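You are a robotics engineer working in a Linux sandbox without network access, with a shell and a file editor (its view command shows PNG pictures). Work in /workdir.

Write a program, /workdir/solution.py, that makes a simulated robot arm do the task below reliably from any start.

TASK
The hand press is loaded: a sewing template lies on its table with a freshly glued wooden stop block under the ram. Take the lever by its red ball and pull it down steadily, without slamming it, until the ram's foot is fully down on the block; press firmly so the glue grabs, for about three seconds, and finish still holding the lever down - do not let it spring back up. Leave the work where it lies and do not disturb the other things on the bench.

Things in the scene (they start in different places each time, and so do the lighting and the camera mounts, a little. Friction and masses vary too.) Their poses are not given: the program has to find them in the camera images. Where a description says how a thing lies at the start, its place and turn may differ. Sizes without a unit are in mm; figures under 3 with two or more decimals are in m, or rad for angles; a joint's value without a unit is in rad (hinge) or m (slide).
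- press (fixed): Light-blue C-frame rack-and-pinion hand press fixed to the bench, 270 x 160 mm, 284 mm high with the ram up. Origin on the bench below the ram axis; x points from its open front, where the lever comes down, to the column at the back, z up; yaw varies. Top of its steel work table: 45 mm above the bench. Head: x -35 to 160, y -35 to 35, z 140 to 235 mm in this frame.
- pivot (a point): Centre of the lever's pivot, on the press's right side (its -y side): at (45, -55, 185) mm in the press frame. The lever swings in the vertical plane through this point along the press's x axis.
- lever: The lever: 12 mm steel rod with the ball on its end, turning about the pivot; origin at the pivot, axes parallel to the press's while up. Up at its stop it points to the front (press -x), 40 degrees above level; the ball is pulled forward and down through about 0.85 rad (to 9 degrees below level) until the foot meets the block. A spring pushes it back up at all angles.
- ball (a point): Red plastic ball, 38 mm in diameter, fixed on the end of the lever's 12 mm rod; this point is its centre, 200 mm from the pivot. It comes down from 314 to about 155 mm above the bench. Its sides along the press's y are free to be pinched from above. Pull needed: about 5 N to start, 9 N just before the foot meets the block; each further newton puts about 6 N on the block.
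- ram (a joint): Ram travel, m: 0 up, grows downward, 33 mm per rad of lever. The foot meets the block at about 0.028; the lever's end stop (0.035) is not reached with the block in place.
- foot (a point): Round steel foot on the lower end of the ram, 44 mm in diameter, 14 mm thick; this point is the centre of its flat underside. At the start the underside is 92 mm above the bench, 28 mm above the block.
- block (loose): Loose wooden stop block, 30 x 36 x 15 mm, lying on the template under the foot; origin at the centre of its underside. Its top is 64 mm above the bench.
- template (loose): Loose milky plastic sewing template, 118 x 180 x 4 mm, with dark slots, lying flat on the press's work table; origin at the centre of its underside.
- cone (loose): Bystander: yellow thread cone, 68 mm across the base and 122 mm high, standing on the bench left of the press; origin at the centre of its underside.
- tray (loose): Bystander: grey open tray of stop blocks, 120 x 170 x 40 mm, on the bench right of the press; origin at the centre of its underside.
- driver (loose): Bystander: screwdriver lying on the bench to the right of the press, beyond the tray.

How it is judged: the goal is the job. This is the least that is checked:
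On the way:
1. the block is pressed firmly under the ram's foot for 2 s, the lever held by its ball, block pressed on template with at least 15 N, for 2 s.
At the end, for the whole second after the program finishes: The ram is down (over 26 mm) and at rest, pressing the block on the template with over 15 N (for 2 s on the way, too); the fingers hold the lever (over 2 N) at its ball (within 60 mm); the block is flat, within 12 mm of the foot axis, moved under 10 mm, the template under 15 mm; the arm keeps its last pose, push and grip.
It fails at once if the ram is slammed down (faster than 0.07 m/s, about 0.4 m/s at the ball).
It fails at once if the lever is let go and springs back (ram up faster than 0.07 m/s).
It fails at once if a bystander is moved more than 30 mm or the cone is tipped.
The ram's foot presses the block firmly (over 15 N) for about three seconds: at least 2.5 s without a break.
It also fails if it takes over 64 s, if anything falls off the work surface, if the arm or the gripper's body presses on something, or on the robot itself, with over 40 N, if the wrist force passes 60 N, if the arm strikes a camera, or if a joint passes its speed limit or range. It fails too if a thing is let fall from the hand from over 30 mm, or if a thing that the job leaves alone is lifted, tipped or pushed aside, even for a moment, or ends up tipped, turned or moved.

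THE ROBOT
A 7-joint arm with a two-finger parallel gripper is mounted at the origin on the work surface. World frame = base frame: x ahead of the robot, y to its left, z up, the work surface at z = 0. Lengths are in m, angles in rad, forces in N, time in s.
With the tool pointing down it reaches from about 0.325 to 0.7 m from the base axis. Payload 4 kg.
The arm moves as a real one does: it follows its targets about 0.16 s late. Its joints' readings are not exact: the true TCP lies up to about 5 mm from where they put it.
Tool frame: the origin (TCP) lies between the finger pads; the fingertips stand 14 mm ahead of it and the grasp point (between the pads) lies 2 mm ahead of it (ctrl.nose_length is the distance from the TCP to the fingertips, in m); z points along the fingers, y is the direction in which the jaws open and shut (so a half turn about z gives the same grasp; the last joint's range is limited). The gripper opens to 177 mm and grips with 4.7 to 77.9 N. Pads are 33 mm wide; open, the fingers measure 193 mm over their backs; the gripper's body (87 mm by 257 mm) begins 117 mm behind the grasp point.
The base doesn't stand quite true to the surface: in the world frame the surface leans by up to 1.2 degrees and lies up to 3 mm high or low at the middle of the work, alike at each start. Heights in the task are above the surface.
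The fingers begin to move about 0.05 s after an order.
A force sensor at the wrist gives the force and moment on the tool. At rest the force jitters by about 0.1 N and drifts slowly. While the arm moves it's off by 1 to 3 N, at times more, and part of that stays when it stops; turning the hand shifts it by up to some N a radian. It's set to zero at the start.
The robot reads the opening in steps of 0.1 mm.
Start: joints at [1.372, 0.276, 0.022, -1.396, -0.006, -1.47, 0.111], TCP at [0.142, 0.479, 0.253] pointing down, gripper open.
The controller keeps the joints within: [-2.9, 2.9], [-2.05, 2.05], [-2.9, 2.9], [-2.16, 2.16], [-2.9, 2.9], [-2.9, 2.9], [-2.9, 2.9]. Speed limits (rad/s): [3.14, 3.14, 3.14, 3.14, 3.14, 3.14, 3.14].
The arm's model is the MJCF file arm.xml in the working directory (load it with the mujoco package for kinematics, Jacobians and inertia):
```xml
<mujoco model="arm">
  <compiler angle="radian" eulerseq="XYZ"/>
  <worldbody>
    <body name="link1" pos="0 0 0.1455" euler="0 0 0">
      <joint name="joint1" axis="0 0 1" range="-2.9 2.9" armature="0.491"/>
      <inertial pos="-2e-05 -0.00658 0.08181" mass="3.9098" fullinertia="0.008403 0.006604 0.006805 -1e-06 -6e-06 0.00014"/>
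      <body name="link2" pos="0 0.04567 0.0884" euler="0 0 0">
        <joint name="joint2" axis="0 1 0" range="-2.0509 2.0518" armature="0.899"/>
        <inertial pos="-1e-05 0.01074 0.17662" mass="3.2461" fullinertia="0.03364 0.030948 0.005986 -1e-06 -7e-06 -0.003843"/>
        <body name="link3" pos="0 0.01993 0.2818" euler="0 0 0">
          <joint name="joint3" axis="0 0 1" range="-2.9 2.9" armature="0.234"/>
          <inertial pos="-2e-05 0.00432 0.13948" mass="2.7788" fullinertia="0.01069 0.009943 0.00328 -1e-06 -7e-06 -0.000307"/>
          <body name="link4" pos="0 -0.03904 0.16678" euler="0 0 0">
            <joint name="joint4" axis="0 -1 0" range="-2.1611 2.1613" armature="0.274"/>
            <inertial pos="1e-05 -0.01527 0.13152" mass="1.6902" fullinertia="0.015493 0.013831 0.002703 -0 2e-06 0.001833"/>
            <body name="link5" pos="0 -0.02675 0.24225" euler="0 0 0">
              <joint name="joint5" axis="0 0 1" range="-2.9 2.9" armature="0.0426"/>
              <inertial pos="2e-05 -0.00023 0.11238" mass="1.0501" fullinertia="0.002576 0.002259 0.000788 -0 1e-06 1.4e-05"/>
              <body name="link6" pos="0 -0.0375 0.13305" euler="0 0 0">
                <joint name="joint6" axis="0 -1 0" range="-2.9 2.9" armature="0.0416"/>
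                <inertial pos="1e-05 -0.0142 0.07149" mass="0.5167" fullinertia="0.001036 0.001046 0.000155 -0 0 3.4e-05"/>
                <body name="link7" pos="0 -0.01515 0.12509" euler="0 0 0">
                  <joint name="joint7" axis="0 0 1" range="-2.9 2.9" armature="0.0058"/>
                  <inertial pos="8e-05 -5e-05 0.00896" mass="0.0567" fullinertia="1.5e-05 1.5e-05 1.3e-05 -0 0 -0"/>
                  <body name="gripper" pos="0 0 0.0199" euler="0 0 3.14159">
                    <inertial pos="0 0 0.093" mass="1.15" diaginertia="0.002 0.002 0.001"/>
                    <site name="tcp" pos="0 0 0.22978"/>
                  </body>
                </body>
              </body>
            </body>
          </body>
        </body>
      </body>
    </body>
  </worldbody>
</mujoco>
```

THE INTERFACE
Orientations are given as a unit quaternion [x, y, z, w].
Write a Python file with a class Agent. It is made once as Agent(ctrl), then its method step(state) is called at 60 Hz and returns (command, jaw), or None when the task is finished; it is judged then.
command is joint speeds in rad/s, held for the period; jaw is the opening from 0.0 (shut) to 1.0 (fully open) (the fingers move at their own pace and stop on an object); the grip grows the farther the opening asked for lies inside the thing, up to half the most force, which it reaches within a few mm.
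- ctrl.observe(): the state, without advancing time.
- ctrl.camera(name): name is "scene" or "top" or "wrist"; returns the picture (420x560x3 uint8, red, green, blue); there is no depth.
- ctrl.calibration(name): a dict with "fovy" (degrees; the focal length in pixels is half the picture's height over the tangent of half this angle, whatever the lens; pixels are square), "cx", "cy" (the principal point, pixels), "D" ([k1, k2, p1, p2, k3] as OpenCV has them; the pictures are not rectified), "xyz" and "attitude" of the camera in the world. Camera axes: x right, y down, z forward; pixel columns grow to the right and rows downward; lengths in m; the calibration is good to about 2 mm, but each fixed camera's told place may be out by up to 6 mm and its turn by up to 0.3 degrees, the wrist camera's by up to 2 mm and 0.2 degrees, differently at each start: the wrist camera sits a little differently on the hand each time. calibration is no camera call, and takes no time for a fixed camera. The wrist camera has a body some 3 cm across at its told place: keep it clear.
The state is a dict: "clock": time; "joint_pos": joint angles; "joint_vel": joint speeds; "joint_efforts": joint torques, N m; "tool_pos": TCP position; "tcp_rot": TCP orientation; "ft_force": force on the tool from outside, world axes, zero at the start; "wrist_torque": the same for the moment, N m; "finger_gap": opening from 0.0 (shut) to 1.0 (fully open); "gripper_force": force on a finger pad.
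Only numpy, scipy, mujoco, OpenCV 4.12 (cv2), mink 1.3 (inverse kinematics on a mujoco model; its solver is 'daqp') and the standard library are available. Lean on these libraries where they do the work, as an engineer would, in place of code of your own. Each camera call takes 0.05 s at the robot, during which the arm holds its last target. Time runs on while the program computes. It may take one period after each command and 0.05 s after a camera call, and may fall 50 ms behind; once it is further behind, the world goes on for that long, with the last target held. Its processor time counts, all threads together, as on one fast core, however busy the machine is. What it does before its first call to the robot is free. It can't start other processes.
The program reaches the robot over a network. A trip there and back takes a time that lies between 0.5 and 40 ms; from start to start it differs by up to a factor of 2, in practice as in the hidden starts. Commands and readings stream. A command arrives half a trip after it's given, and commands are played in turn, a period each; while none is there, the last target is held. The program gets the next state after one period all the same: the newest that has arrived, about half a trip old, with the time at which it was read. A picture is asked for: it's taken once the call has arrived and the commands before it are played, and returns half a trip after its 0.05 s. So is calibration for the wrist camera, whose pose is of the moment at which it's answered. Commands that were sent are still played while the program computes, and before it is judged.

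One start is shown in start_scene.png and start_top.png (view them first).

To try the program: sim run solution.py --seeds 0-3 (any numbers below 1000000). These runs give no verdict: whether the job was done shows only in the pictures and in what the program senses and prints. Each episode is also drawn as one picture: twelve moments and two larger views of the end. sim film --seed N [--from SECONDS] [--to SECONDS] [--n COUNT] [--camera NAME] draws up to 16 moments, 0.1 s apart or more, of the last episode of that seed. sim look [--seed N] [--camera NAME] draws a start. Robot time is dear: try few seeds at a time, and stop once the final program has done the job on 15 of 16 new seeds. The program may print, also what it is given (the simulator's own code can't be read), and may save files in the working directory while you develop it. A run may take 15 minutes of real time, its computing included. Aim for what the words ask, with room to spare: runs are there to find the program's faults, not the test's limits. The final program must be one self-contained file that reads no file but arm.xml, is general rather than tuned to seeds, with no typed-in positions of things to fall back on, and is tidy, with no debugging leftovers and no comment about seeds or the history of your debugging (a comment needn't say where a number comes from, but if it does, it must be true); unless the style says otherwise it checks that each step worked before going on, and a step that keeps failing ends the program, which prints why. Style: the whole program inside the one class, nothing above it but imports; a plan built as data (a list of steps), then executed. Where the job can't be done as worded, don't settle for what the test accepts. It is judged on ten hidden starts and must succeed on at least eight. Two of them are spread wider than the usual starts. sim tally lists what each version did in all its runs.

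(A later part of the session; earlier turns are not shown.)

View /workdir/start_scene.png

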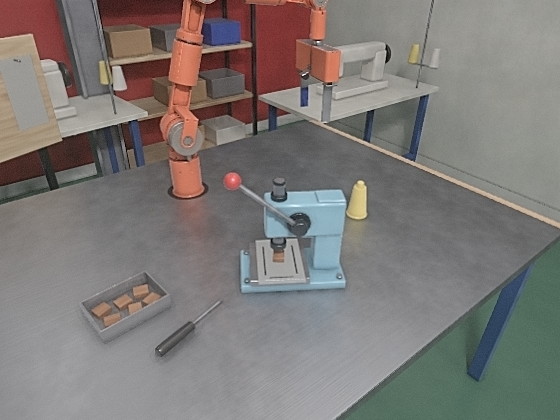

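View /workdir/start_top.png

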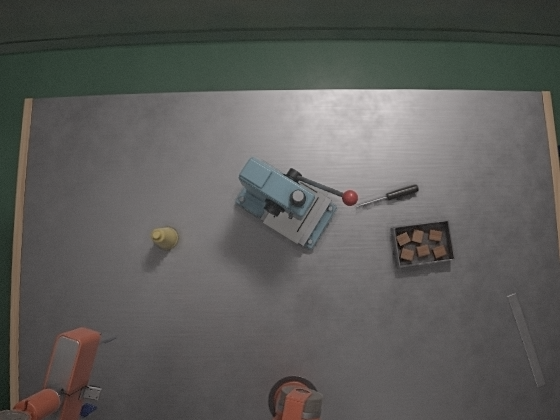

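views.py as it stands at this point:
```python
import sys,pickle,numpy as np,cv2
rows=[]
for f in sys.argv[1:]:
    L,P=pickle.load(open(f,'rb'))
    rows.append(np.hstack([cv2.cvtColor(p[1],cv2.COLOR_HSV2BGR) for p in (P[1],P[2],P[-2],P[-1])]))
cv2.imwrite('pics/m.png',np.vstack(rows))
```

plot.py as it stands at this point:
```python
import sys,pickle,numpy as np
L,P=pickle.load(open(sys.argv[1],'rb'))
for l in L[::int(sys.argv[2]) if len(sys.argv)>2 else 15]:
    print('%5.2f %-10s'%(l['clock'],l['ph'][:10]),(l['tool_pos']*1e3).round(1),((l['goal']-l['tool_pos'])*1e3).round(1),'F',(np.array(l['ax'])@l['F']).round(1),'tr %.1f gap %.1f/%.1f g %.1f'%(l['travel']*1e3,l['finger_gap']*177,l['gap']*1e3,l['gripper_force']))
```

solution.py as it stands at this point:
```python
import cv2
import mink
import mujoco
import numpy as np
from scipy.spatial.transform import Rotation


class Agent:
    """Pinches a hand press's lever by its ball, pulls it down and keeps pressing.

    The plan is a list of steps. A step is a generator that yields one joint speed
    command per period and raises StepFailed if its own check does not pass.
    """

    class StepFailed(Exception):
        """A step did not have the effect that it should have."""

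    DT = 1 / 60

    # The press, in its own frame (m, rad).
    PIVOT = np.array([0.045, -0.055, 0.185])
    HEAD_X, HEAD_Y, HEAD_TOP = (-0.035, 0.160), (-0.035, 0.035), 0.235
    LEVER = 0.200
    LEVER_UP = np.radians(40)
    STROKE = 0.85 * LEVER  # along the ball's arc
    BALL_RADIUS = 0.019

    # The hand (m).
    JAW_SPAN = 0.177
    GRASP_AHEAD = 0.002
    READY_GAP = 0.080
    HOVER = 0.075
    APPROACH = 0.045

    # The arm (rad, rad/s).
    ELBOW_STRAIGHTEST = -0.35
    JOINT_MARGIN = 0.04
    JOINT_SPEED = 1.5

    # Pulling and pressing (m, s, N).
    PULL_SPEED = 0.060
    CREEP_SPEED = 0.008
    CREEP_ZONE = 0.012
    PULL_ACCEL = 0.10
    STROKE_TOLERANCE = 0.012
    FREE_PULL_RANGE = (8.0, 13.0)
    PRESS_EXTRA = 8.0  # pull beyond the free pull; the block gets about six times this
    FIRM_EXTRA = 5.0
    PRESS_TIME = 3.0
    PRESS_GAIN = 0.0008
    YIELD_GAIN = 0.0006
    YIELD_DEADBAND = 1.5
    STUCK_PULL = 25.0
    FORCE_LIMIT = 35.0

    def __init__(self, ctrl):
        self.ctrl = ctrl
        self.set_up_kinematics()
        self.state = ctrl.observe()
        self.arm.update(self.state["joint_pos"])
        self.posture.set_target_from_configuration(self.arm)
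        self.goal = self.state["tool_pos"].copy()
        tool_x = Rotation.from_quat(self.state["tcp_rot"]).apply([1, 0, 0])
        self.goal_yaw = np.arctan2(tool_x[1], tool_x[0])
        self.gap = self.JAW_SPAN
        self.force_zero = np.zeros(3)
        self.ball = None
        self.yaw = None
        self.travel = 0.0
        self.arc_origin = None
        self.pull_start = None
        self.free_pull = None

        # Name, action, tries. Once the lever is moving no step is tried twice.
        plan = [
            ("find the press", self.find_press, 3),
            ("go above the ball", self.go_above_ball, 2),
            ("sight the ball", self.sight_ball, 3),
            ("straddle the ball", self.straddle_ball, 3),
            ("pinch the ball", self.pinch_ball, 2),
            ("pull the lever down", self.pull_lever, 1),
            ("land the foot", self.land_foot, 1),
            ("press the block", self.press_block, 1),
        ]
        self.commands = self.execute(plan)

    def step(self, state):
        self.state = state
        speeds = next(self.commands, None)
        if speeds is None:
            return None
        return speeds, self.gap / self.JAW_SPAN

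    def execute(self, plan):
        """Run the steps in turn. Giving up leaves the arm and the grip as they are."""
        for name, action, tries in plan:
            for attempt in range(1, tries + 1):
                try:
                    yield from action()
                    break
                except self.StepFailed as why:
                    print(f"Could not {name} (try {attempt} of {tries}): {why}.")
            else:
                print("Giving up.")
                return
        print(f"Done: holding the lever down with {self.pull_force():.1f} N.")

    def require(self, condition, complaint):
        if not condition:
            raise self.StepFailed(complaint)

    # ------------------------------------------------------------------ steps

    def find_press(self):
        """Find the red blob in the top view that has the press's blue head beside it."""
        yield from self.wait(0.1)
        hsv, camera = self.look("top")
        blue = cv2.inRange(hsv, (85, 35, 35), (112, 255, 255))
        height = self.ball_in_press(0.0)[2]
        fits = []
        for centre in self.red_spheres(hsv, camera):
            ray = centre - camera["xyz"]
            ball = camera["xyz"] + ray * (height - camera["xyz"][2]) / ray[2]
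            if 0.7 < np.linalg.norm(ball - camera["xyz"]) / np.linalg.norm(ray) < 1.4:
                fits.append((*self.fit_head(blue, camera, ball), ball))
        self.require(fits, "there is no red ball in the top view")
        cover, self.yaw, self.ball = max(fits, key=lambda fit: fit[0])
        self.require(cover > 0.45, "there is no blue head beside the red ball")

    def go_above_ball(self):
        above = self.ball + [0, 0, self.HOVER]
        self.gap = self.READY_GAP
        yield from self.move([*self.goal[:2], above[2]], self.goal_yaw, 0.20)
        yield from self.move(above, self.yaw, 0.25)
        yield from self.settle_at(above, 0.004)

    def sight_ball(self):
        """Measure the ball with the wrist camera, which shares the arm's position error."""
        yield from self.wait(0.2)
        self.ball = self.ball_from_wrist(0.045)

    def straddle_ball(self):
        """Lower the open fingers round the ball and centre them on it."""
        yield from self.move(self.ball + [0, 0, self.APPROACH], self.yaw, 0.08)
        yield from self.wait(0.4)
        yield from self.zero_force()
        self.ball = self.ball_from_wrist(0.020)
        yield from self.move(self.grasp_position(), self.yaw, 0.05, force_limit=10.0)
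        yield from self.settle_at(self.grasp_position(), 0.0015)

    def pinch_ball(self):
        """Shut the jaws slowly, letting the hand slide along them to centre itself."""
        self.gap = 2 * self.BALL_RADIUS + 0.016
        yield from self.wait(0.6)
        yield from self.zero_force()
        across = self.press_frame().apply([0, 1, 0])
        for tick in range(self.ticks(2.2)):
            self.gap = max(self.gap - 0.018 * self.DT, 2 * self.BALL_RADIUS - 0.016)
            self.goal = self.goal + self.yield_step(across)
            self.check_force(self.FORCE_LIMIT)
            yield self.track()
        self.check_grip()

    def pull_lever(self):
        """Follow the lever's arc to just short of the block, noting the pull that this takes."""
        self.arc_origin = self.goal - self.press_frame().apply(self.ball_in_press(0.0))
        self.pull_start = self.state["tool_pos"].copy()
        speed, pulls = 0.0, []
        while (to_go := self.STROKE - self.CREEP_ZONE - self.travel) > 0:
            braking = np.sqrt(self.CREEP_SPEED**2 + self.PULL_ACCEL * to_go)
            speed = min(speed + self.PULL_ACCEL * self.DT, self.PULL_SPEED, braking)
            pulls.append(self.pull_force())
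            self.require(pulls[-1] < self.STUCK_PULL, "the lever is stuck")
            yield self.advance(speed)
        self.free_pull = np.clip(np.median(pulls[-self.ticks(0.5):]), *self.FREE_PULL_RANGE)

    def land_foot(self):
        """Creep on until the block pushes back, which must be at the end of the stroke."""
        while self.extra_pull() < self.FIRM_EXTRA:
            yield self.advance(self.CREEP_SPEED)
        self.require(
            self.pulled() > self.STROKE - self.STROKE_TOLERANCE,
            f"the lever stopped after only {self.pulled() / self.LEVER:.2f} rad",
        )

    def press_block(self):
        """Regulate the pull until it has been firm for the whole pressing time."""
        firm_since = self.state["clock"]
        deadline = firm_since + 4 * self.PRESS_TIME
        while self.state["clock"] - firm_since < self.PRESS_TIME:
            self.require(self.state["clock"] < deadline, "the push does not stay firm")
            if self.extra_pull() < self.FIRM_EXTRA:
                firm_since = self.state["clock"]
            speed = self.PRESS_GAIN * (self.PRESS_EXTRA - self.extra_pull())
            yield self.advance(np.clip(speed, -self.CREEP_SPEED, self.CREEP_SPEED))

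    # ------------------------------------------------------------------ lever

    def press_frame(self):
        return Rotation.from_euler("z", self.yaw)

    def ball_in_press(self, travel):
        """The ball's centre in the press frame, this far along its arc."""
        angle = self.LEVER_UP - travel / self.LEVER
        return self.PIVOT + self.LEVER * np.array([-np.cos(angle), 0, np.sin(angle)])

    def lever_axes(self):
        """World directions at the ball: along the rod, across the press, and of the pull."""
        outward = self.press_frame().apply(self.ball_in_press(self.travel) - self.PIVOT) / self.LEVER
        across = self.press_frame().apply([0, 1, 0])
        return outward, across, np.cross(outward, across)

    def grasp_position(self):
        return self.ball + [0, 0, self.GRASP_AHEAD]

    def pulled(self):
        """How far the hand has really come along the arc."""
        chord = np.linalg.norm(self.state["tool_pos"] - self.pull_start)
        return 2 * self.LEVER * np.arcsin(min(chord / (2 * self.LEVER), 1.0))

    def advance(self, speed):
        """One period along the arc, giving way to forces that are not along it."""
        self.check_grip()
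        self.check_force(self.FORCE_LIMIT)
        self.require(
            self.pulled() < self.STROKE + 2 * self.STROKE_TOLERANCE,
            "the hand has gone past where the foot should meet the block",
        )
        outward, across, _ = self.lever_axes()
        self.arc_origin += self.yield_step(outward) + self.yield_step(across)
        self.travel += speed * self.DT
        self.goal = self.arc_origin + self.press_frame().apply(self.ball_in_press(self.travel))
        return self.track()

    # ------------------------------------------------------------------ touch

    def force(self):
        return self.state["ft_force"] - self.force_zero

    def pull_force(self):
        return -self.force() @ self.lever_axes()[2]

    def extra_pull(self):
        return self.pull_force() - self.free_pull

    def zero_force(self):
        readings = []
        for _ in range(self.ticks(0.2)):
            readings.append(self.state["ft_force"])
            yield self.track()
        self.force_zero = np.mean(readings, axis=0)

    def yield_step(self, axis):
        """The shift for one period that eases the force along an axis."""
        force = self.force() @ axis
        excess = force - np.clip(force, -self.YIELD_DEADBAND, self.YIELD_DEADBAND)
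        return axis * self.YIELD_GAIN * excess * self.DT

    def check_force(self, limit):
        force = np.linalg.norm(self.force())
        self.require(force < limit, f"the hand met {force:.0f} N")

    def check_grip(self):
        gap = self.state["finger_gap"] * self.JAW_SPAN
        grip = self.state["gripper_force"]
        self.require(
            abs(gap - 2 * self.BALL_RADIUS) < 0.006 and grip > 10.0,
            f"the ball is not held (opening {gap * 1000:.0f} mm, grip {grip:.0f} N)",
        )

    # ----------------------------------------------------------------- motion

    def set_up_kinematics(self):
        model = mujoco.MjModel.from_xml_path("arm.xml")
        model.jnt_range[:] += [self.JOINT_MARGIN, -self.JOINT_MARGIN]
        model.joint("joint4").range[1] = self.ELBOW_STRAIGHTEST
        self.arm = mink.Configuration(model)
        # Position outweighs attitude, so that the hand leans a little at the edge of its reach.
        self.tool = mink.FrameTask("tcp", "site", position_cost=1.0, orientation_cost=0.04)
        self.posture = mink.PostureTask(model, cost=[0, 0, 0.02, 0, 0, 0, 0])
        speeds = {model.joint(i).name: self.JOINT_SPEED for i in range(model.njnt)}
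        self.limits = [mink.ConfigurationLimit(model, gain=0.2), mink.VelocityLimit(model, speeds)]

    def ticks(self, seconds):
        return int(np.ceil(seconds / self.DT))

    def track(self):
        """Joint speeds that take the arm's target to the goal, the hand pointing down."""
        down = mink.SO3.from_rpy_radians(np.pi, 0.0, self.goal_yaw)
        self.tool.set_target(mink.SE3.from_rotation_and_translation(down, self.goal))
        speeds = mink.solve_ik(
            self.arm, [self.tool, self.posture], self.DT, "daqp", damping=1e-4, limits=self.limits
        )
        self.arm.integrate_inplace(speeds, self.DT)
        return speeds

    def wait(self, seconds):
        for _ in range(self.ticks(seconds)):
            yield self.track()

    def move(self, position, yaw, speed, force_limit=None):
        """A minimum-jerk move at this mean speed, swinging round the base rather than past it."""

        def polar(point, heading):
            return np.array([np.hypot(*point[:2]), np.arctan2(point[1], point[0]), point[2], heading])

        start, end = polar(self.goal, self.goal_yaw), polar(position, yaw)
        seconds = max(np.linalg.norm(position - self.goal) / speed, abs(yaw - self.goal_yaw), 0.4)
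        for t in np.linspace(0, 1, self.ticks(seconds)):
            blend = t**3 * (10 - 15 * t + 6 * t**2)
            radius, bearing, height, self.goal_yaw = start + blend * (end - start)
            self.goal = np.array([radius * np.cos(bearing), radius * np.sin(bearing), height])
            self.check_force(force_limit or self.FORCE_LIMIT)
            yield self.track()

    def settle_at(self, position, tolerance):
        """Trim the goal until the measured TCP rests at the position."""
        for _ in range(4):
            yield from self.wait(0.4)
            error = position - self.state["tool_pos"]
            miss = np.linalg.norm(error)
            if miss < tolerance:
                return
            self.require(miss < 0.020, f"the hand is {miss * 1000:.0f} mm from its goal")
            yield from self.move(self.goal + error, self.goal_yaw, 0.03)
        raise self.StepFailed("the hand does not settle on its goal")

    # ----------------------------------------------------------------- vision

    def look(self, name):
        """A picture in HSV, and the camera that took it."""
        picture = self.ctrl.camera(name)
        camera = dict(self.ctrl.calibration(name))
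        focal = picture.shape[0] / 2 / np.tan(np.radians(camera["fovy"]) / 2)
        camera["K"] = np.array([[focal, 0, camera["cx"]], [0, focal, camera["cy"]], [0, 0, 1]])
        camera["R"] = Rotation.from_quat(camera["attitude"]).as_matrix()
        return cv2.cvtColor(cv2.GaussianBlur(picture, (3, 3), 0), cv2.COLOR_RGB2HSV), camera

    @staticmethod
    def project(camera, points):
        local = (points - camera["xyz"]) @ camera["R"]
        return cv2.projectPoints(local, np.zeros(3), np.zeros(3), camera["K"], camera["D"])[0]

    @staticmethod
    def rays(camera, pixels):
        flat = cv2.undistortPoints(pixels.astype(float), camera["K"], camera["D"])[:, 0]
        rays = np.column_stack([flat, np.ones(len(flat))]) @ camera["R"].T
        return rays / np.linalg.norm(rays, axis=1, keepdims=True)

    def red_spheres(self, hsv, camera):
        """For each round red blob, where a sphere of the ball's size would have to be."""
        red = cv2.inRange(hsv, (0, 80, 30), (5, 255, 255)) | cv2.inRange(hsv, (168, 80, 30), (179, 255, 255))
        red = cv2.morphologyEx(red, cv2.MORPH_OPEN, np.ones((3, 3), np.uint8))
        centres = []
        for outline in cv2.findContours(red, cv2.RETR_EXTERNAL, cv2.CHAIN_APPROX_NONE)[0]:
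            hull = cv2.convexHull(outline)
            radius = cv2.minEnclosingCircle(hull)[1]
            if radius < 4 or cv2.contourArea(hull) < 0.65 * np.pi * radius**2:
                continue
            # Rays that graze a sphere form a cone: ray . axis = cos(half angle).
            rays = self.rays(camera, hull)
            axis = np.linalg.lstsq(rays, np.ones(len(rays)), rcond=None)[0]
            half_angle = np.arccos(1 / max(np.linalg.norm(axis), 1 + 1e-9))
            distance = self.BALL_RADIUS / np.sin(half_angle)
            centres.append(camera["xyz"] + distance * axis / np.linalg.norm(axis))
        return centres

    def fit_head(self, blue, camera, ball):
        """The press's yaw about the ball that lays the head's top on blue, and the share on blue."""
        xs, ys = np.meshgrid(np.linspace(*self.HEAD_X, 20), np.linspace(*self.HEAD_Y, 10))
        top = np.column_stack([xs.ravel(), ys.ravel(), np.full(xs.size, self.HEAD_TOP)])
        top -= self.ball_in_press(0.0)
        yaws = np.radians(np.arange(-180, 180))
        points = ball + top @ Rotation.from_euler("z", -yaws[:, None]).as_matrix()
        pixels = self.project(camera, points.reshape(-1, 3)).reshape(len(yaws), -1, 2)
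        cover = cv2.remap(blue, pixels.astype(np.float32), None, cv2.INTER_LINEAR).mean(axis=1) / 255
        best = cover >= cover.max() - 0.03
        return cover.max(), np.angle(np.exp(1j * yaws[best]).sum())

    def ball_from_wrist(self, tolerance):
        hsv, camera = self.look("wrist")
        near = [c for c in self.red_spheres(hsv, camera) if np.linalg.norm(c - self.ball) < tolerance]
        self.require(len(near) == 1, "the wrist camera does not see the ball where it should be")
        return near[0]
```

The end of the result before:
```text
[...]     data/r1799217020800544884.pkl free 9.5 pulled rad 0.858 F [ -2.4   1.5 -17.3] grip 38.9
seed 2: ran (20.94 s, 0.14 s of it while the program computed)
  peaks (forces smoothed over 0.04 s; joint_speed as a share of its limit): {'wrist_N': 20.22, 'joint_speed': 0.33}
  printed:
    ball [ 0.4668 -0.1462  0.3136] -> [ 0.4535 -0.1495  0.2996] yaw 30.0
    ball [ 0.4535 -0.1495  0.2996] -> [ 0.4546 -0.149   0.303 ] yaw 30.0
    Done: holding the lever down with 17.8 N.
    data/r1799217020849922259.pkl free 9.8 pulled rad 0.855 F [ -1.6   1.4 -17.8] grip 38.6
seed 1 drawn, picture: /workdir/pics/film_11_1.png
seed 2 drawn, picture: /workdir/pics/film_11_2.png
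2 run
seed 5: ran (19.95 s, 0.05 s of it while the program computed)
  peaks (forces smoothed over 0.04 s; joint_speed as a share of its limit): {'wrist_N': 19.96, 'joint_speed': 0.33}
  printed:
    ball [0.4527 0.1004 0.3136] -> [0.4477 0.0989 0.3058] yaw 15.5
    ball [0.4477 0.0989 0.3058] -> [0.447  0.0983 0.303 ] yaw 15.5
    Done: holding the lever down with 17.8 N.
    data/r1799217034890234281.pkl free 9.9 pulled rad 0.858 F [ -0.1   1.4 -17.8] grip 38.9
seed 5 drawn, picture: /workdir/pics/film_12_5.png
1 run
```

```bash
cd /workdir; python views.py $(ls data/r*|tail -3); python plot.py data/r1799217020800544884.pkl 24
```

View /workdir/pics/m.png

View /workdir/pics/film_11_1.png

```text
 0.00 find the p [139.5 481.1 252.3] [0. 0. 0.] F [0. 0. 0.] tr 0.0 gap 177.0/177.0 g 0.0
 0.51 go above t [140.9 479.6 264.5] [-1.4  1.6 43.3] F [-1.3 -0.1  0.5] tr 0.0 gap 135.7/80.0 g 0.0
 0.91 go above t [142.5 480.4 377.1] [-3.   0.7 11.4] F [ 0.1 -0.1 -1.4] tr 0.0 gap 80.3/80.0 g 0.0
 1.31 go above t [145.4 479.3 389. ] [ 9.7  0.5 -0.5] F [ 0.1  0.4 -0.8] tr 0.0 gap 80.1/80.0 g 0.0
 1.71 go above t [194.3 472.8 388.8] [38.3 -7.3 -0.2] F [-0.2  0.7  0.4] tr 0.0 gap 80.1/80.0 g 0.0
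 2.11 go above t [310.3 436.8 388.7] [ 62.1 -31.4  -0.1] F [-0.8  0.6 -0.6] tr 0.0 gap 80.1/80.0 g 0.0
 2.51 go above t [462.  335.3 388.6] [ 58.  -62.1  -0. ] F [-1.   0.1 -1.6] tr 0.0 gap 80.1/80.0 g 0.0
 2.91 go above t [581.5 174.3 388.7] [ 30.7 -69.2  -0.1] F [ 0.  -0.7  0. ] tr 0.0 gap 80.1/80.0 g 0.0
 3.31 go above t [630.7  18.1 388.4] [ 11.9 -39.2   0.1] F [-0.5 -0.3 -0.1] tr 0.0 gap 80.1/80.0 g 0.0
 3.71 go above t [642.8 -59.3 388.5] [ 4.2 -6.2  0.1] F [-0.2 -0.5  0.2] tr 0.0 gap 80.1/80.0 g 0.0
 4.11 go above t [645.4 -68.4 388.6] [ 1.7  1.5 -0. ] F [-0.5 -0.5 -0.2] tr 0.0 gap 80.1/80.0 g 0.0
 4.57 straddle t [645.5 -69.1 388.6] [ 1.5  2.1 -0. ] F [-0.3 -0.2 -0.1] tr 0.0 gap 80.1/80.0 g 0.0
 4.97 straddle t [647.8 -74.9 370.8] [  1.3  -4.1 -20.3] F [ 0.6 -0.2 -0. ] tr 0.0 gap 80.1/80.0 g 0.0
 5.37 straddle t [648.2 -83.8 346.2] [ 1.2  3.2 -0.9] F [-0.  -0.3 -0.4] tr 0.0 gap 80.1/80.0 g 0.0
 5.82 straddle t [648.2 -83.  345.8] [ 1.1  2.3 -0.5] F [-0.2  0.  -0.1] tr 0.0 gap 80.1/80.0 g 0.0
 6.22 straddle t [648.7 -82.8 333.3] [  0.2   2.7 -10.8] F [-0.3  0.  -0.4] tr 0.0 gap 79.9/80.0 g 0.0
 6.62 straddle t [648.7 -82.1 304.4] [-0.3  2.4 -0. ] F [-0.5 -0.1  0.4] tr 0.0 gap 79.9/80.0 g 0.0
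 7.02 straddle t [647.3 -82.6 304.5] [ 1.1  2.9 -0.1] F [-0.  -0.5 -0.2] tr 0.0 gap 79.9/80.0 g 0.0
 7.42 straddle t [647.3 -82.1 304.7] [ 2.2  5.3 -0.4] F [0.1 0.  0.2] tr 0.0 gap 79.9/80.0 g 0.0
 7.82 straddle t [648.1 -79.9 306. ] [ 1.4  3.1 -1.7] F [ 0.3 -0.2 -0.2] tr 0.0 gap 80.1/80.0 g 0.0
 8.22 straddle t [648.2 -79.5 305. ] [ 1.6  3.  -2.3] F [-0.2 -0.3 -0.1] tr 0.0 gap 79.9/80.0 g 0.0
 8.62 pinch the  [648.6 -79.5 303.5] [ 1.3  3.  -0.8] F [ 0.1  0.1 -0.1] tr 0.0 gap 79.9/54.0 g 0.0
 9.02 pinch the  [648.6 -79.3 303.1] [ 1.2  2.7 -0.3] F [ 0.1  0.  -0. ] tr 0.0 gap 54.0/54.0 g 0.0
 9.42 pinch the  [648.6 -79.3 303. ] [ 1.3  2.7 -0.3] F [ 0.   0.  -0.1] tr 0.0 gap 54.0/53.7 g 0.0
 9.82 pinch the  [648.6 -79.2 303. ] [ 1.2  2.7 -0.2] F [-0.  0. -0.] tr 0.0 gap 48.4/46.5 g 0.0
10.22 pinch the  [648.6 -79.2 303. ] [ 1.2  2.7 -0.3] F [-0.1 -0.1  0.1] tr 0.0 gap 41.2/39.3 g 0.0
10.62 pinch the  [649.5 -79.4 303. ] [ 0.4  2.9 -0.3] F [-0.5 -2.3  0. ] tr 0.0 gap 36.0/32.1 g 38.8
11.02 pinch the  [649.5 -79.4 303. ] [ 0.6  2.8 -0.2] F [ 0.2 -2.4 -0.7] tr 0.0 gap 36.0/24.9 g 38.8
11.42 pinch the  [649.4 -79.5 303. ] [ 1.2  2.7 -0.2] F [ 0.6 -4.3 -1.7] tr 0.0 gap 36.0/22.0 g 38.8
11.82 pull the l [649.5 -79.5 302.9] [ 1.4  1.1 -2.1] F [ 0.8 -3.  -1.8] tr 2.5 gap 36.0/22.0 g 38.8
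12.22 pull the l [647.7 -85.7 294.6] [ 1.  -3.2 -7. ] F [ 4.4  1.9 -7.6] tr 19.5 gap 36.0/22.0 g 38.9
12.62 pull the l [644.1 -97.5 275.6] [ 1.9 -3.7 -8.4] F [ 1.6  1.  -8.1] tr 43.5 gap 36.0/22.0 g 38.9
13.02 pull the l [ 641.  -107.8  254.2] [ 2.9 -3.  -8.9] F [ 0.9  2.3 -8. ] tr 67.5 gap 36.0/22.0 g 39.0
13.42 pull the l [ 638.6 -115.6  231.6] [ 3.6 -2.  -9.2] F [-0.6  3.1 -8.3] tr 91.5 gap 36.0/22.0 g 39.0
13.82 pull the l [ 637.  -120.8  208.4] [ 3.9 -1.  -9.6] F [-1.4  2.7 -8.4] tr 115.5 gap 36.0/22.0 g 38.9
14.22 pull the l [ 636.2 -123.3  185.9] [ 4.1  0.3 -9.2] F [-2.4  2.9 -9.2] tr 137.6 gap 36.0/22.0 g 38.9
14.62 pull the l [ 636.  -123.5  170.2] [ 4.   1.3 -7.9] F [-2.8  2.8 -9.2] tr 152.1 gap 36.0/22.0 g 38.9
15.02 land the f [ 636.1 -123.2  161.6] [ 3.8  1.9 -5.7] F [-3.2  2.6 -9.7] tr 158.5 gap 36.0/22.0 g 38.9
15.42 land the f [ 636.1 -123.   158. ] [ 3.7  2.6 -5.2] F [-4.2  2.3 -9.9] tr 161.7 gap 36.0/22.0 g 38.9
15.82 land the f [ 636.2 -122.7  154.9] [ 3.6  3.2 -5.2] F [-2.9  2.2 -9.3] tr 164.9 gap 36.0/22.0 g 38.9
16.22 land the f [ 636.2 -122.4  151.8] [ 3.6  3.5 -5.3] F [ -2.    1.9 -10.1] tr 168.1 gap 36.0/22.0 g 38.9
16.62 land the f [ 636.3 -122.   148.7] [ 3.5  3.7 -5.3] F [ -2.2   1.7 -10.2] tr 171.3 gap 36.0/22.0 g 38.9
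17.02 land the f [ 636.4 -121.6  145.6] [ 3.5  3.9 -5.3] F [ -1.6   1.6 -10.1] tr 174.5 gap 36.0/22.0 g 38.9
17.42 land the f [ 636.5 -121.1  142.8] [ 3.5  4.1 -5.7] F [ -2.2   2.1 -12.1] tr 177.7 gap 36.0/22.0 g 38.9
17.82 press the  [ 636.5 -121.1  142.2] [ 3.2  4.6 -5.5] F [ -3.4   3.7 -19.5] tr 178.2 gap 36.0/22.0 g 38.9
18.22 press the  [ 636.5 -121.1  142.1] [ 2.9  5.  -4.5] F [ -3.4   3.1 -20.4] tr 177.4 gap 36.0/22.0 g 38.9
18.62 press the  [ 636.5 -121.1  142.1] [ 2.6  5.3 -3.6] F [ -3.4   3.  -20.2] tr 176.5 gap 36.0/22.0 g 38.9
19.02 press the  [ 636.5 -121.1  142.2] [ 2.2  5.6 -2.8] F [ -2.7   2.7 -18.6] tr 175.7 gap 36.0/22.0 g 38.9
19.42 press the  [ 636.5 -121.1  142.3] [ 2.1  5.8 -2.8] F [ -2.4   1.3 -17.3] tr 175.6 gap 36.0/22.0 g 38.9
19.82 press the  [ 636.5 -121.1  142.3] [ 2.2  6.1 -2.7] F [ -2.4   1.4 -17.4] tr 175.6 gap 36.0/22.0 g 38.9
20.22 press the  [ 636.5 -121.1  142.3] [ 2.2  6.2 -2.8] F [ -2.5   1.4 -17.4] tr 175.6 gap 36.0/22.0 g 38.9
```

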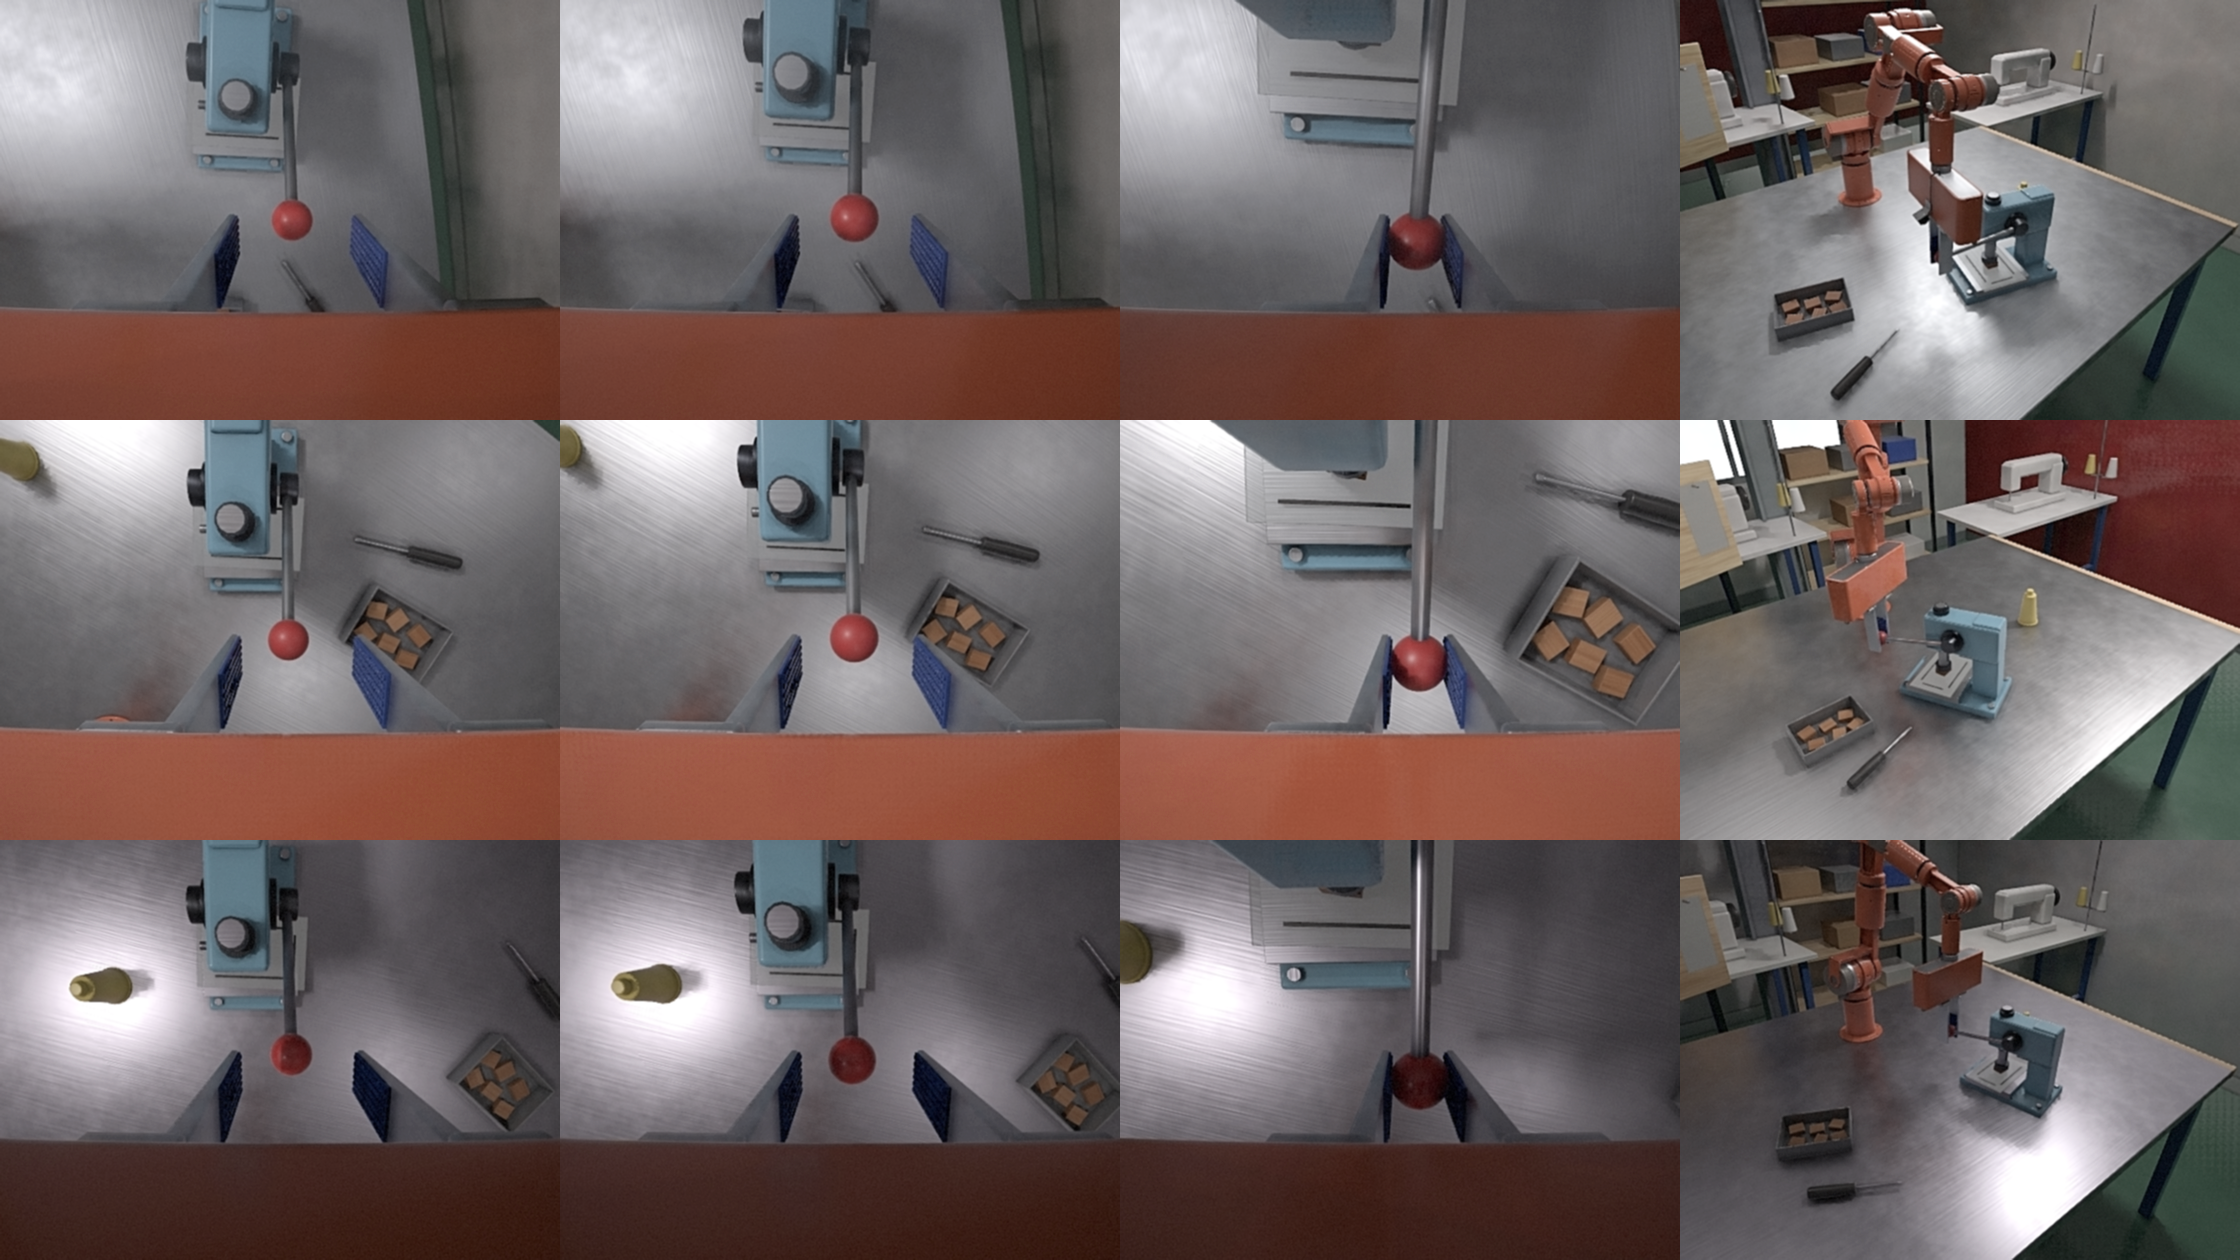

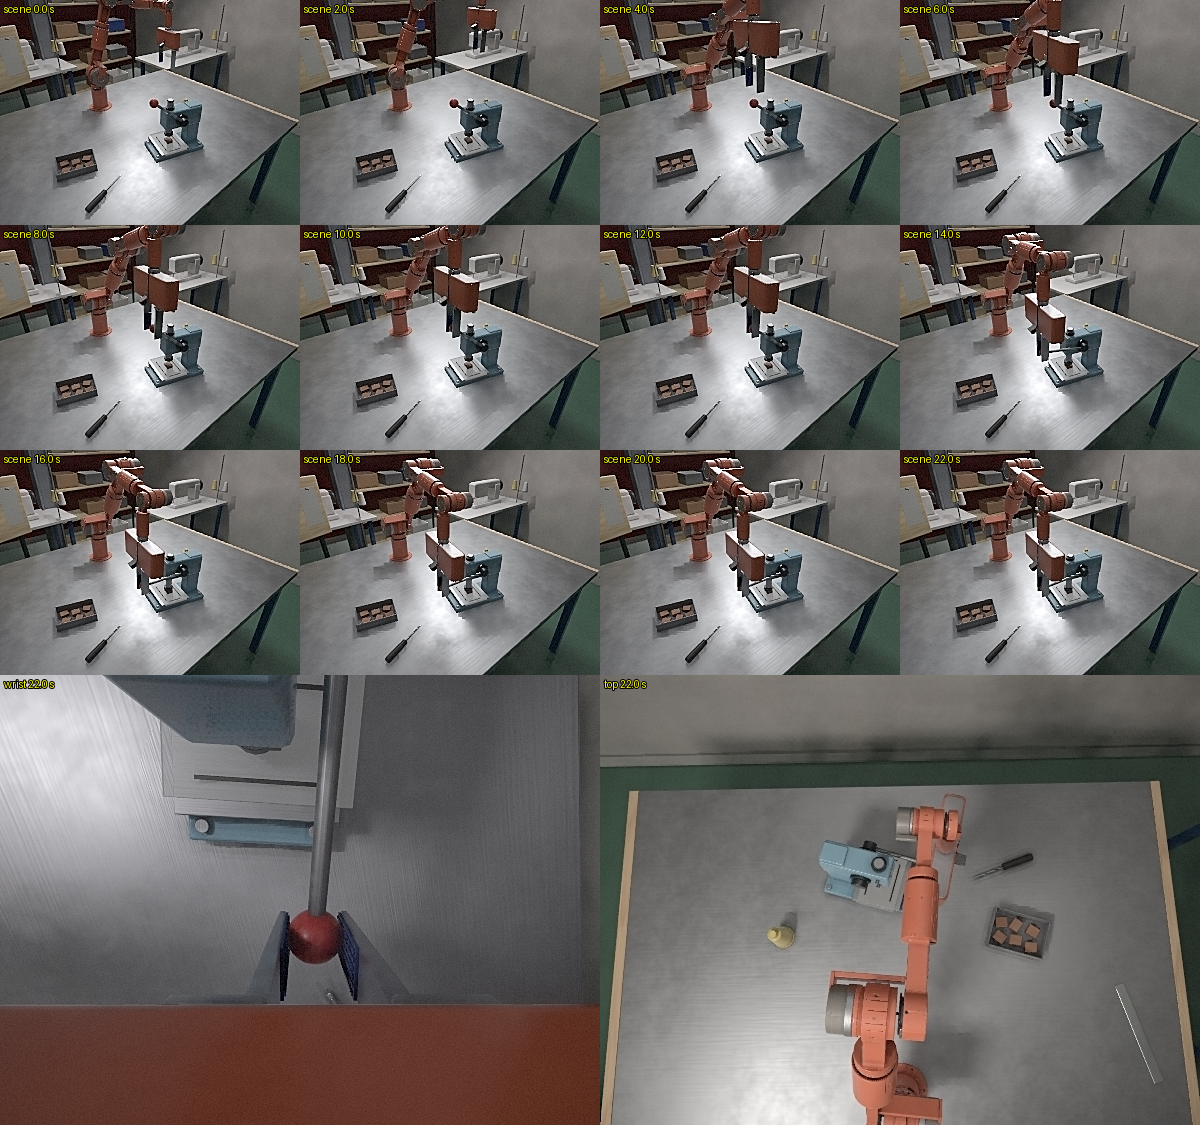

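```bash
cd /workdir; cat > t2.py <<'E'
import numpy as np,pickle,glob,cv2
from solution import Agent
D=[pickle.load(open(f,'rb')) for f in sorted(glob.glob('data/p*'))]
class C:
    def __init__(s,d,g=1,t=(1,1,1)): s.d=d;s.g=g*np.array(t)
    def observe(s): return s.d['state']
    def camera(s,n): return np.clip(s.d[n][0]*s.g,0,255).astype(np.uint8)
    def calibration(s,n): return s.d[n][1]
for d in D:
    o=[]
    for g,t in((1,(1,1,1)),(.5,(1,1,1)),(1.6,(1,1,1)),(1,(1.08,1,.92)),(1,(.92,1,1.08))):
        a=Agent(C(d,g,t))
        try: list(a.find_press()); o.append('%s %.1f'%(a.ball[:2].round(3),np.degrees(a.yaw)))
        except Exception as e: o.append(str(e))
    print(o)
for f in sorted(glob.glob('data/r*')):
    L,P=pickle.load(open(f,'rb'))
    for p in P[1:3]:
        h=p[1]; c=a.red_spheres(h,p[2]); u=a.project(p[2],np.array(c[:1]))[0,0].astype(int)
        b=h[u[1]-13:u[1]+13,u[0]-13:u[0]+13].reshape(-1,3).astype(int); b[:,0]=(b[:,0]+90)%180-90
        t=h[:300,400:].reshape(-1,3); t=t[(t[:,1]>80)&(t[:,0]<20)]
        print(len(c),np.percentile(b,[2,98],axis=0).tolist(),'blocks hue',np.percentile(t[:,0],[2,50]) if len(t) else '')
from scipy.spatial.transform import Rotation as R
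for b,y in(((.72,-.1),80),((.74,0),60),((.7,-.15),110),((.38,0),0),((.37,.1),-20),((.4,-.25),20),((.55,.2),-30)):
    a=Agent(C(D[0])); a.ball=np.array([*b,.305]); a.yaw=np.radians(y); mv=0;o=[]
    def go(p,yw,v):
        global mv
        for s in list(a.move(np.array(p),yw,v))+list(a.wait(.4)): mv=max(mv,abs(s).max())
        T=a.arm.get_transform_frame_to_world('tcp','site'); o.append('%.1fmm %.1fdeg'%(1e3*np.linalg.norm(T.translation()-p),np.degrees(np.arccos(min(1,-T.rotation().as_matrix()[2,2])))))
    go([*a.goal[:2],.389],a.goal_yaw,.2);go([*b,.389],a.yaw,.25);go(a.ball,a.yaw,.05);go(a.ball+a.press_frame().apply([-.045,0,-.16]),a.yaw,.05)
    print(b,y,o,round(mv,2),a.arm.q.round(2))
E
python t2.py
```

```text
['[ 0.467 -0.146] 29.5', '[ 0.467 -0.146] 30.5', '[ 0.467 -0.146] 29.5', 'there is no blue head beside the red ball', '[ 0.467 -0.147] 31.1']
['[ 0.483 -0.012] 20.0', '[ 0.483 -0.012] 20.0', '[ 0.483 -0.012] 20.0', 'there is no blue head beside the red ball', '[ 0.483 -0.012] 20.0']
['[ 0.647 -0.067] 78.0', '[ 0.647 -0.067] 77.5', '[ 0.647 -0.067] 77.0', 'there is no blue head beside the red ball', '[ 0.647 -0.067] 78.2']
['[ 0.59  -0.105] 31.0', '[ 0.59  -0.105] 31.0', '[ 0.59  -0.106] 31.0', 'there is no blue head beside the red ball', '[ 0.589 -0.106] 31.0']
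['[0.453 0.1  ] 15.5', '[0.453 0.1  ] 15.5', '[0.453 0.1  ] 15.5', 'there is no blue head beside the red ball', '[0.452 0.1  ] 25.8']
['[ 0.525 -0.026] 25.0', '[ 0.525 -0.026] 25.0', '[ 0.525 -0.026] 25.5', 'there is no blue head beside the red ball', '[ 0.525 -0.026] 24.0']
['[ 0.559 -0.041] 32.0', '[ 0.559 -0.041] 32.5', '[ 0.559 -0.041] 32.0', 'there is no blue head beside the red ball', '[ 0.559 -0.041] 31.5']
['[0.558 0.061] 15.5', '[0.558 0.062] 15.5', '[0.558 0.062] 15.5', 'there is no blue head beside the red ball', '[0.558 0.061] 15.5']
4 [[4.0, 115.5, 57.0], [6.0, 132.0, 64.0]] blocks hue [ 9. 11.]
3 [[4.0, 88.0, 57.0], [7.0, 138.0, 65.0]] blocks hue [ 9. 11.]
1 [[-1.0, 101.0, 108.0], [0.0, 152.0, 177.0]] blocks hue 
1 [[-1.0, 95.0, 120.0], [0.0, 151.0, 183.0]] blocks hue 
1 [[0.0, 97.0, 118.5], [0.0, 154.0, 186.0]] blocks hue [10. 12.]
1 [[-1.0, 90.5, 135.0], [0.0, 154.0, 193.5]] blocks hue [10. 12.]
4 [[5.0, 130.0, 57.0], [6.0, 153.5, 63.0]] blocks hue [10. 11.]
6 [[5.0, 134.0, 56.0], [6.0, 152.0, 63.0]] blocks hue [10. 11.]
(0.72, -0.1) 80 ['0.0mm 0.0deg', '1.2mm 14.8deg', '0.6mm 6.6deg', '0.0mm 0.0deg'] 1.15 [-0.14  0.89  0.03 -0.67 -0.02 -1.58 -1.52]
(0.74, 0) 60 ['0.0mm 0.0deg', '1.3mm 16.5deg', '0.7mm 8.5deg', '0.0mm 0.0deg'] 1.15 [ 0.01  0.86  0.03 -0.73 -0.02 -1.56 -1.02]
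(0.7, -0.15) 110 ['0.0mm 0.0deg', '1.1mm 13.4deg', '0.4mm 5.1deg', '0.0mm 0.0deg'] 1.21 [-0.2   0.94  0.03 -0.56 -0.02 -1.63 -2.1 ]
(0.38, 0) 0 ['0.0mm 0.0deg', '0.0mm 0.0deg', '0.0mm 0.0deg', '0.0mm 0.0deg'] 1.15 [ 0.13 -0.02  0.03 -2.04  0.   -1.12  0.16]
(0.37, 0.1) -20 ['0.0mm 0.0deg', '0.0mm 0.0deg', '0.0mm 0.0deg', '0.0mm 0.0deg'] 1.15 [ 0.47  0.01  0.03 -2.01 -0.   -1.12  0.84]
(0.4, -0.25) 20 ['0.0mm 0.0deg', '0.0mm 0.0deg', '0.0mm 0.0deg', '0.0mm 0.0deg'] 1.15 [-0.54  0.22  0.03 -1.77 -0.01 -1.15 -0.86]
(0.55, 0.2) -30 ['0.0mm 0.0deg', '0.0mm 0.0deg', '0.0mm 0.0deg', '0.0mm 0.0deg'] 1.15 [ 0.49  0.45  0.03 -1.43 -0.01 -1.25  1.04]
```

```bash
cd /workdir; python - <<'E'
s=open('solution.py').read()
def r(a,b):
    global s
    assert s.count(a)==1,a
    s=s.replace(a,b)
r('''        """A picture in HSV, and the camera that took it."""
        picture = self.ctrl.camera(name)
        camera = dict(self.ctrl.calibration(name))
        focal = picture.shape[0] / 2''','''        """A picture in HSV, white-balanced on the grey bench, and the camera that took it."""
        picture = self.ctrl.camera(name)
        camera = dict(self.ctrl.calibration(name))
        rows = picture.shape[0]
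        grey = np.median(picture[rows // 4 : 2 * rows // 3 : 4, ::4], axis=(0, 1)) + 1
        picture = cv2.transform(picture, np.diag(grey.mean() / grey))
        focal = rows / 2''')
r('''        red = cv2.inRange(hsv, (0, 80, 30), (5, 255, 255)) | cv2.inRange(hsv, (168, 80, 30), (179, 255, 255))
''','''        red = cv2.inRange(hsv, (0, 70, 20), (5, 255, 255))
        red |= cv2.inRange(hsv, (168, 70, 20), (179, 255, 255))
''')
r("(85, 35, 35), (112","(85, 35, 25), (112")
r("self.grasp_position(), 0.0015)","self.grasp_position(), 0.002)")
r('''        outward = self.press_frame().apply(self.ball_in_press(self.travel) - self.PIVOT) / self.LEVER
        across = self.press_frame().apply([0, 1, 0])
''','''        rod = (self.ball_in_press(self.travel) - self.PIVOT) / self.LEVER
        outward, across = self.press_frame().apply([rod, [0, 1, 0]])
''')
r("for tick in range(self.ticks(2.2))","for _ in range(self.ticks(2.2))")
r("speed, force_limit=None)","speed, force_limit=FORCE_LIMIT)")
r("force_limit or self.FORCE_LIMIT","force_limit")
open('solution.py','w').write(s)
E
python t2.py | head -8; cat solution.py dbg.txt > dev.py; sim run dev.py --seeds 100-103
```

```text
['[ 0.467 -0.146] 30.0', '[ 0.467 -0.146] 29.0', '[ 0.467 -0.146] 30.0', '[ 0.467 -0.146] 30.0', '[ 0.467 -0.146] 29.5']
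['[ 0.483 -0.012] 20.5', '[ 0.483 -0.012] 21.0', '[ 0.483 -0.011] 20.0', '[ 0.483 -0.012] 20.5', '[ 0.483 -0.012] 20.5']
['[ 0.647 -0.066] 77.0', '[ 0.647 -0.067] 77.0', '[ 0.647 -0.066] 77.5', '[ 0.647 -0.066] 77.0', '[ 0.647 -0.066] 77.0']
['[ 0.59  -0.105] 31.0', '[ 0.589 -0.105] 30.5', '[ 0.59  -0.105] 31.5', '[ 0.59  -0.105] 31.0', '[ 0.59  -0.105] 31.0']
['[0.453 0.1  ] 15.0', '[0.453 0.1  ] 15.5', '[0.453 0.1  ] 15.5', '[0.453 0.1  ] 15.0', '[0.453 0.1  ] 15.0']
['[ 0.525 -0.026] 25.0', '[ 0.525 -0.026] 25.0', '[ 0.525 -0.026] 25.0', '[ 0.525 -0.026] 25.0', '[ 0.525 -0.026] 24.5']
['[ 0.559 -0.041] 32.5', '[ 0.559 -0.041] 32.5', '[ 0.559 -0.041] 32.5', '[ 0.559 -0.041] 31.5', '[ 0.559 -0.041] 32.0']
['[0.558 0.062] 15.5', '[0.558 0.062] 15.0', '[0.558 0.062] 15.0', '[0.558 0.062] 15.0', '[0.558 0.062] 15.5']
seed 100: ran (20.21 s, 0.14 s of it while the program computed)
  peaks (forces smoothed over 0.04 s; joint_speed as a share of its limit): {'wrist_N': 19.88, 'joint_speed': 0.33}
  printed:
    ball [0.4624 0.0624 0.3136] -> [0.4524 0.0713 0.292 ] yaw -1.5
    ball [0.4524 0.0713 0.292 ] -> [0.4542 0.0704 0.2991] yaw -1.5
    Done: holding the lever down with 18.0 N.
    data/r1799217107808463366.pkl free 10.1 pulled rad 0.858 F [ -1.   -0.6 -18. ] grip 38.9
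seed 101: ran (21.24 s, 0.12 s of it while the program computed)
  peaks (forces smoothed over 0.04 s; joint_speed as a share of its limit): {'wrist_N': 20.92, 'joint_speed': 0.33}
  printed:
    ball [ 0.6848 -0.0798  0.3136] -> [ 0.6849 -0.0855  0.3017] yaw 73.5
    ball [ 0.6849 -0.0855  0.3017] -> [ 0.6842 -0.0848  0.3041] yaw 73.5
    Done: holding the lever down with 17.5 N.
    data/r1799217109461396349.pkl free 9.6 pulled rad 0.857 F [ -2.2   1.5 -17.5] grip 38.6
seed 102: ran (21.0 s, 0.12 s of it while the program computed)
  peaks (forces smoothed over 0.04 s; joint_speed as a share of its limit): {'wrist_N': 20.26, 'joint_speed': 0.33}
  printed:
    ball [ 0.6078 -0.0353  0.3136] -> [ 0.5984 -0.0423  0.2978] yaw 56.0
    ball [ 0.5984 -0.0423  0.2978] -> [ 0.5987 -0.0413  0.3008] yaw 56.0
    Done: holding the lever down with 17.6 N.
    data/r1799217109373016236.pkl free 9.5 pulled rad 0.859 F [ -1.7   1.5 -17.6] grip 38.9
seed 103: ran (20.93 s, 0.11 s of it while the program computed)
  peaks (forces smoothed over 0.04 s; joint_speed as a share of its limit): {'wrist_N': 20.5, 'joint_speed': 0.33}
  printed:
    ball [ 0.5135 -0.0644  0.3136] -> [ 0.5112 -0.0809  0.2971] yaw 67.5
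    ball [ 0.5112 -0.0809  0.2971] -> [ 0.5115 -0.0795  0.3003] yaw 67.5
    Done: holding the lever down with 17.8 N.
    data/r1799217107739025947.pkl free 9.8 pulled rad 0.858 F [ -2.5   1.5 -17.8] grip 38.9
seed 100 drawn, picture: /workdir/pics/film_16_100.png
seed 101 drawn, picture: /workdir/pics/film_16_101.png
seed 102 drawn, picture: /workdir/pics/film_16_102.png
seed 103 drawn, picture: /workdir/pics/film_16_103.png
4 run
```

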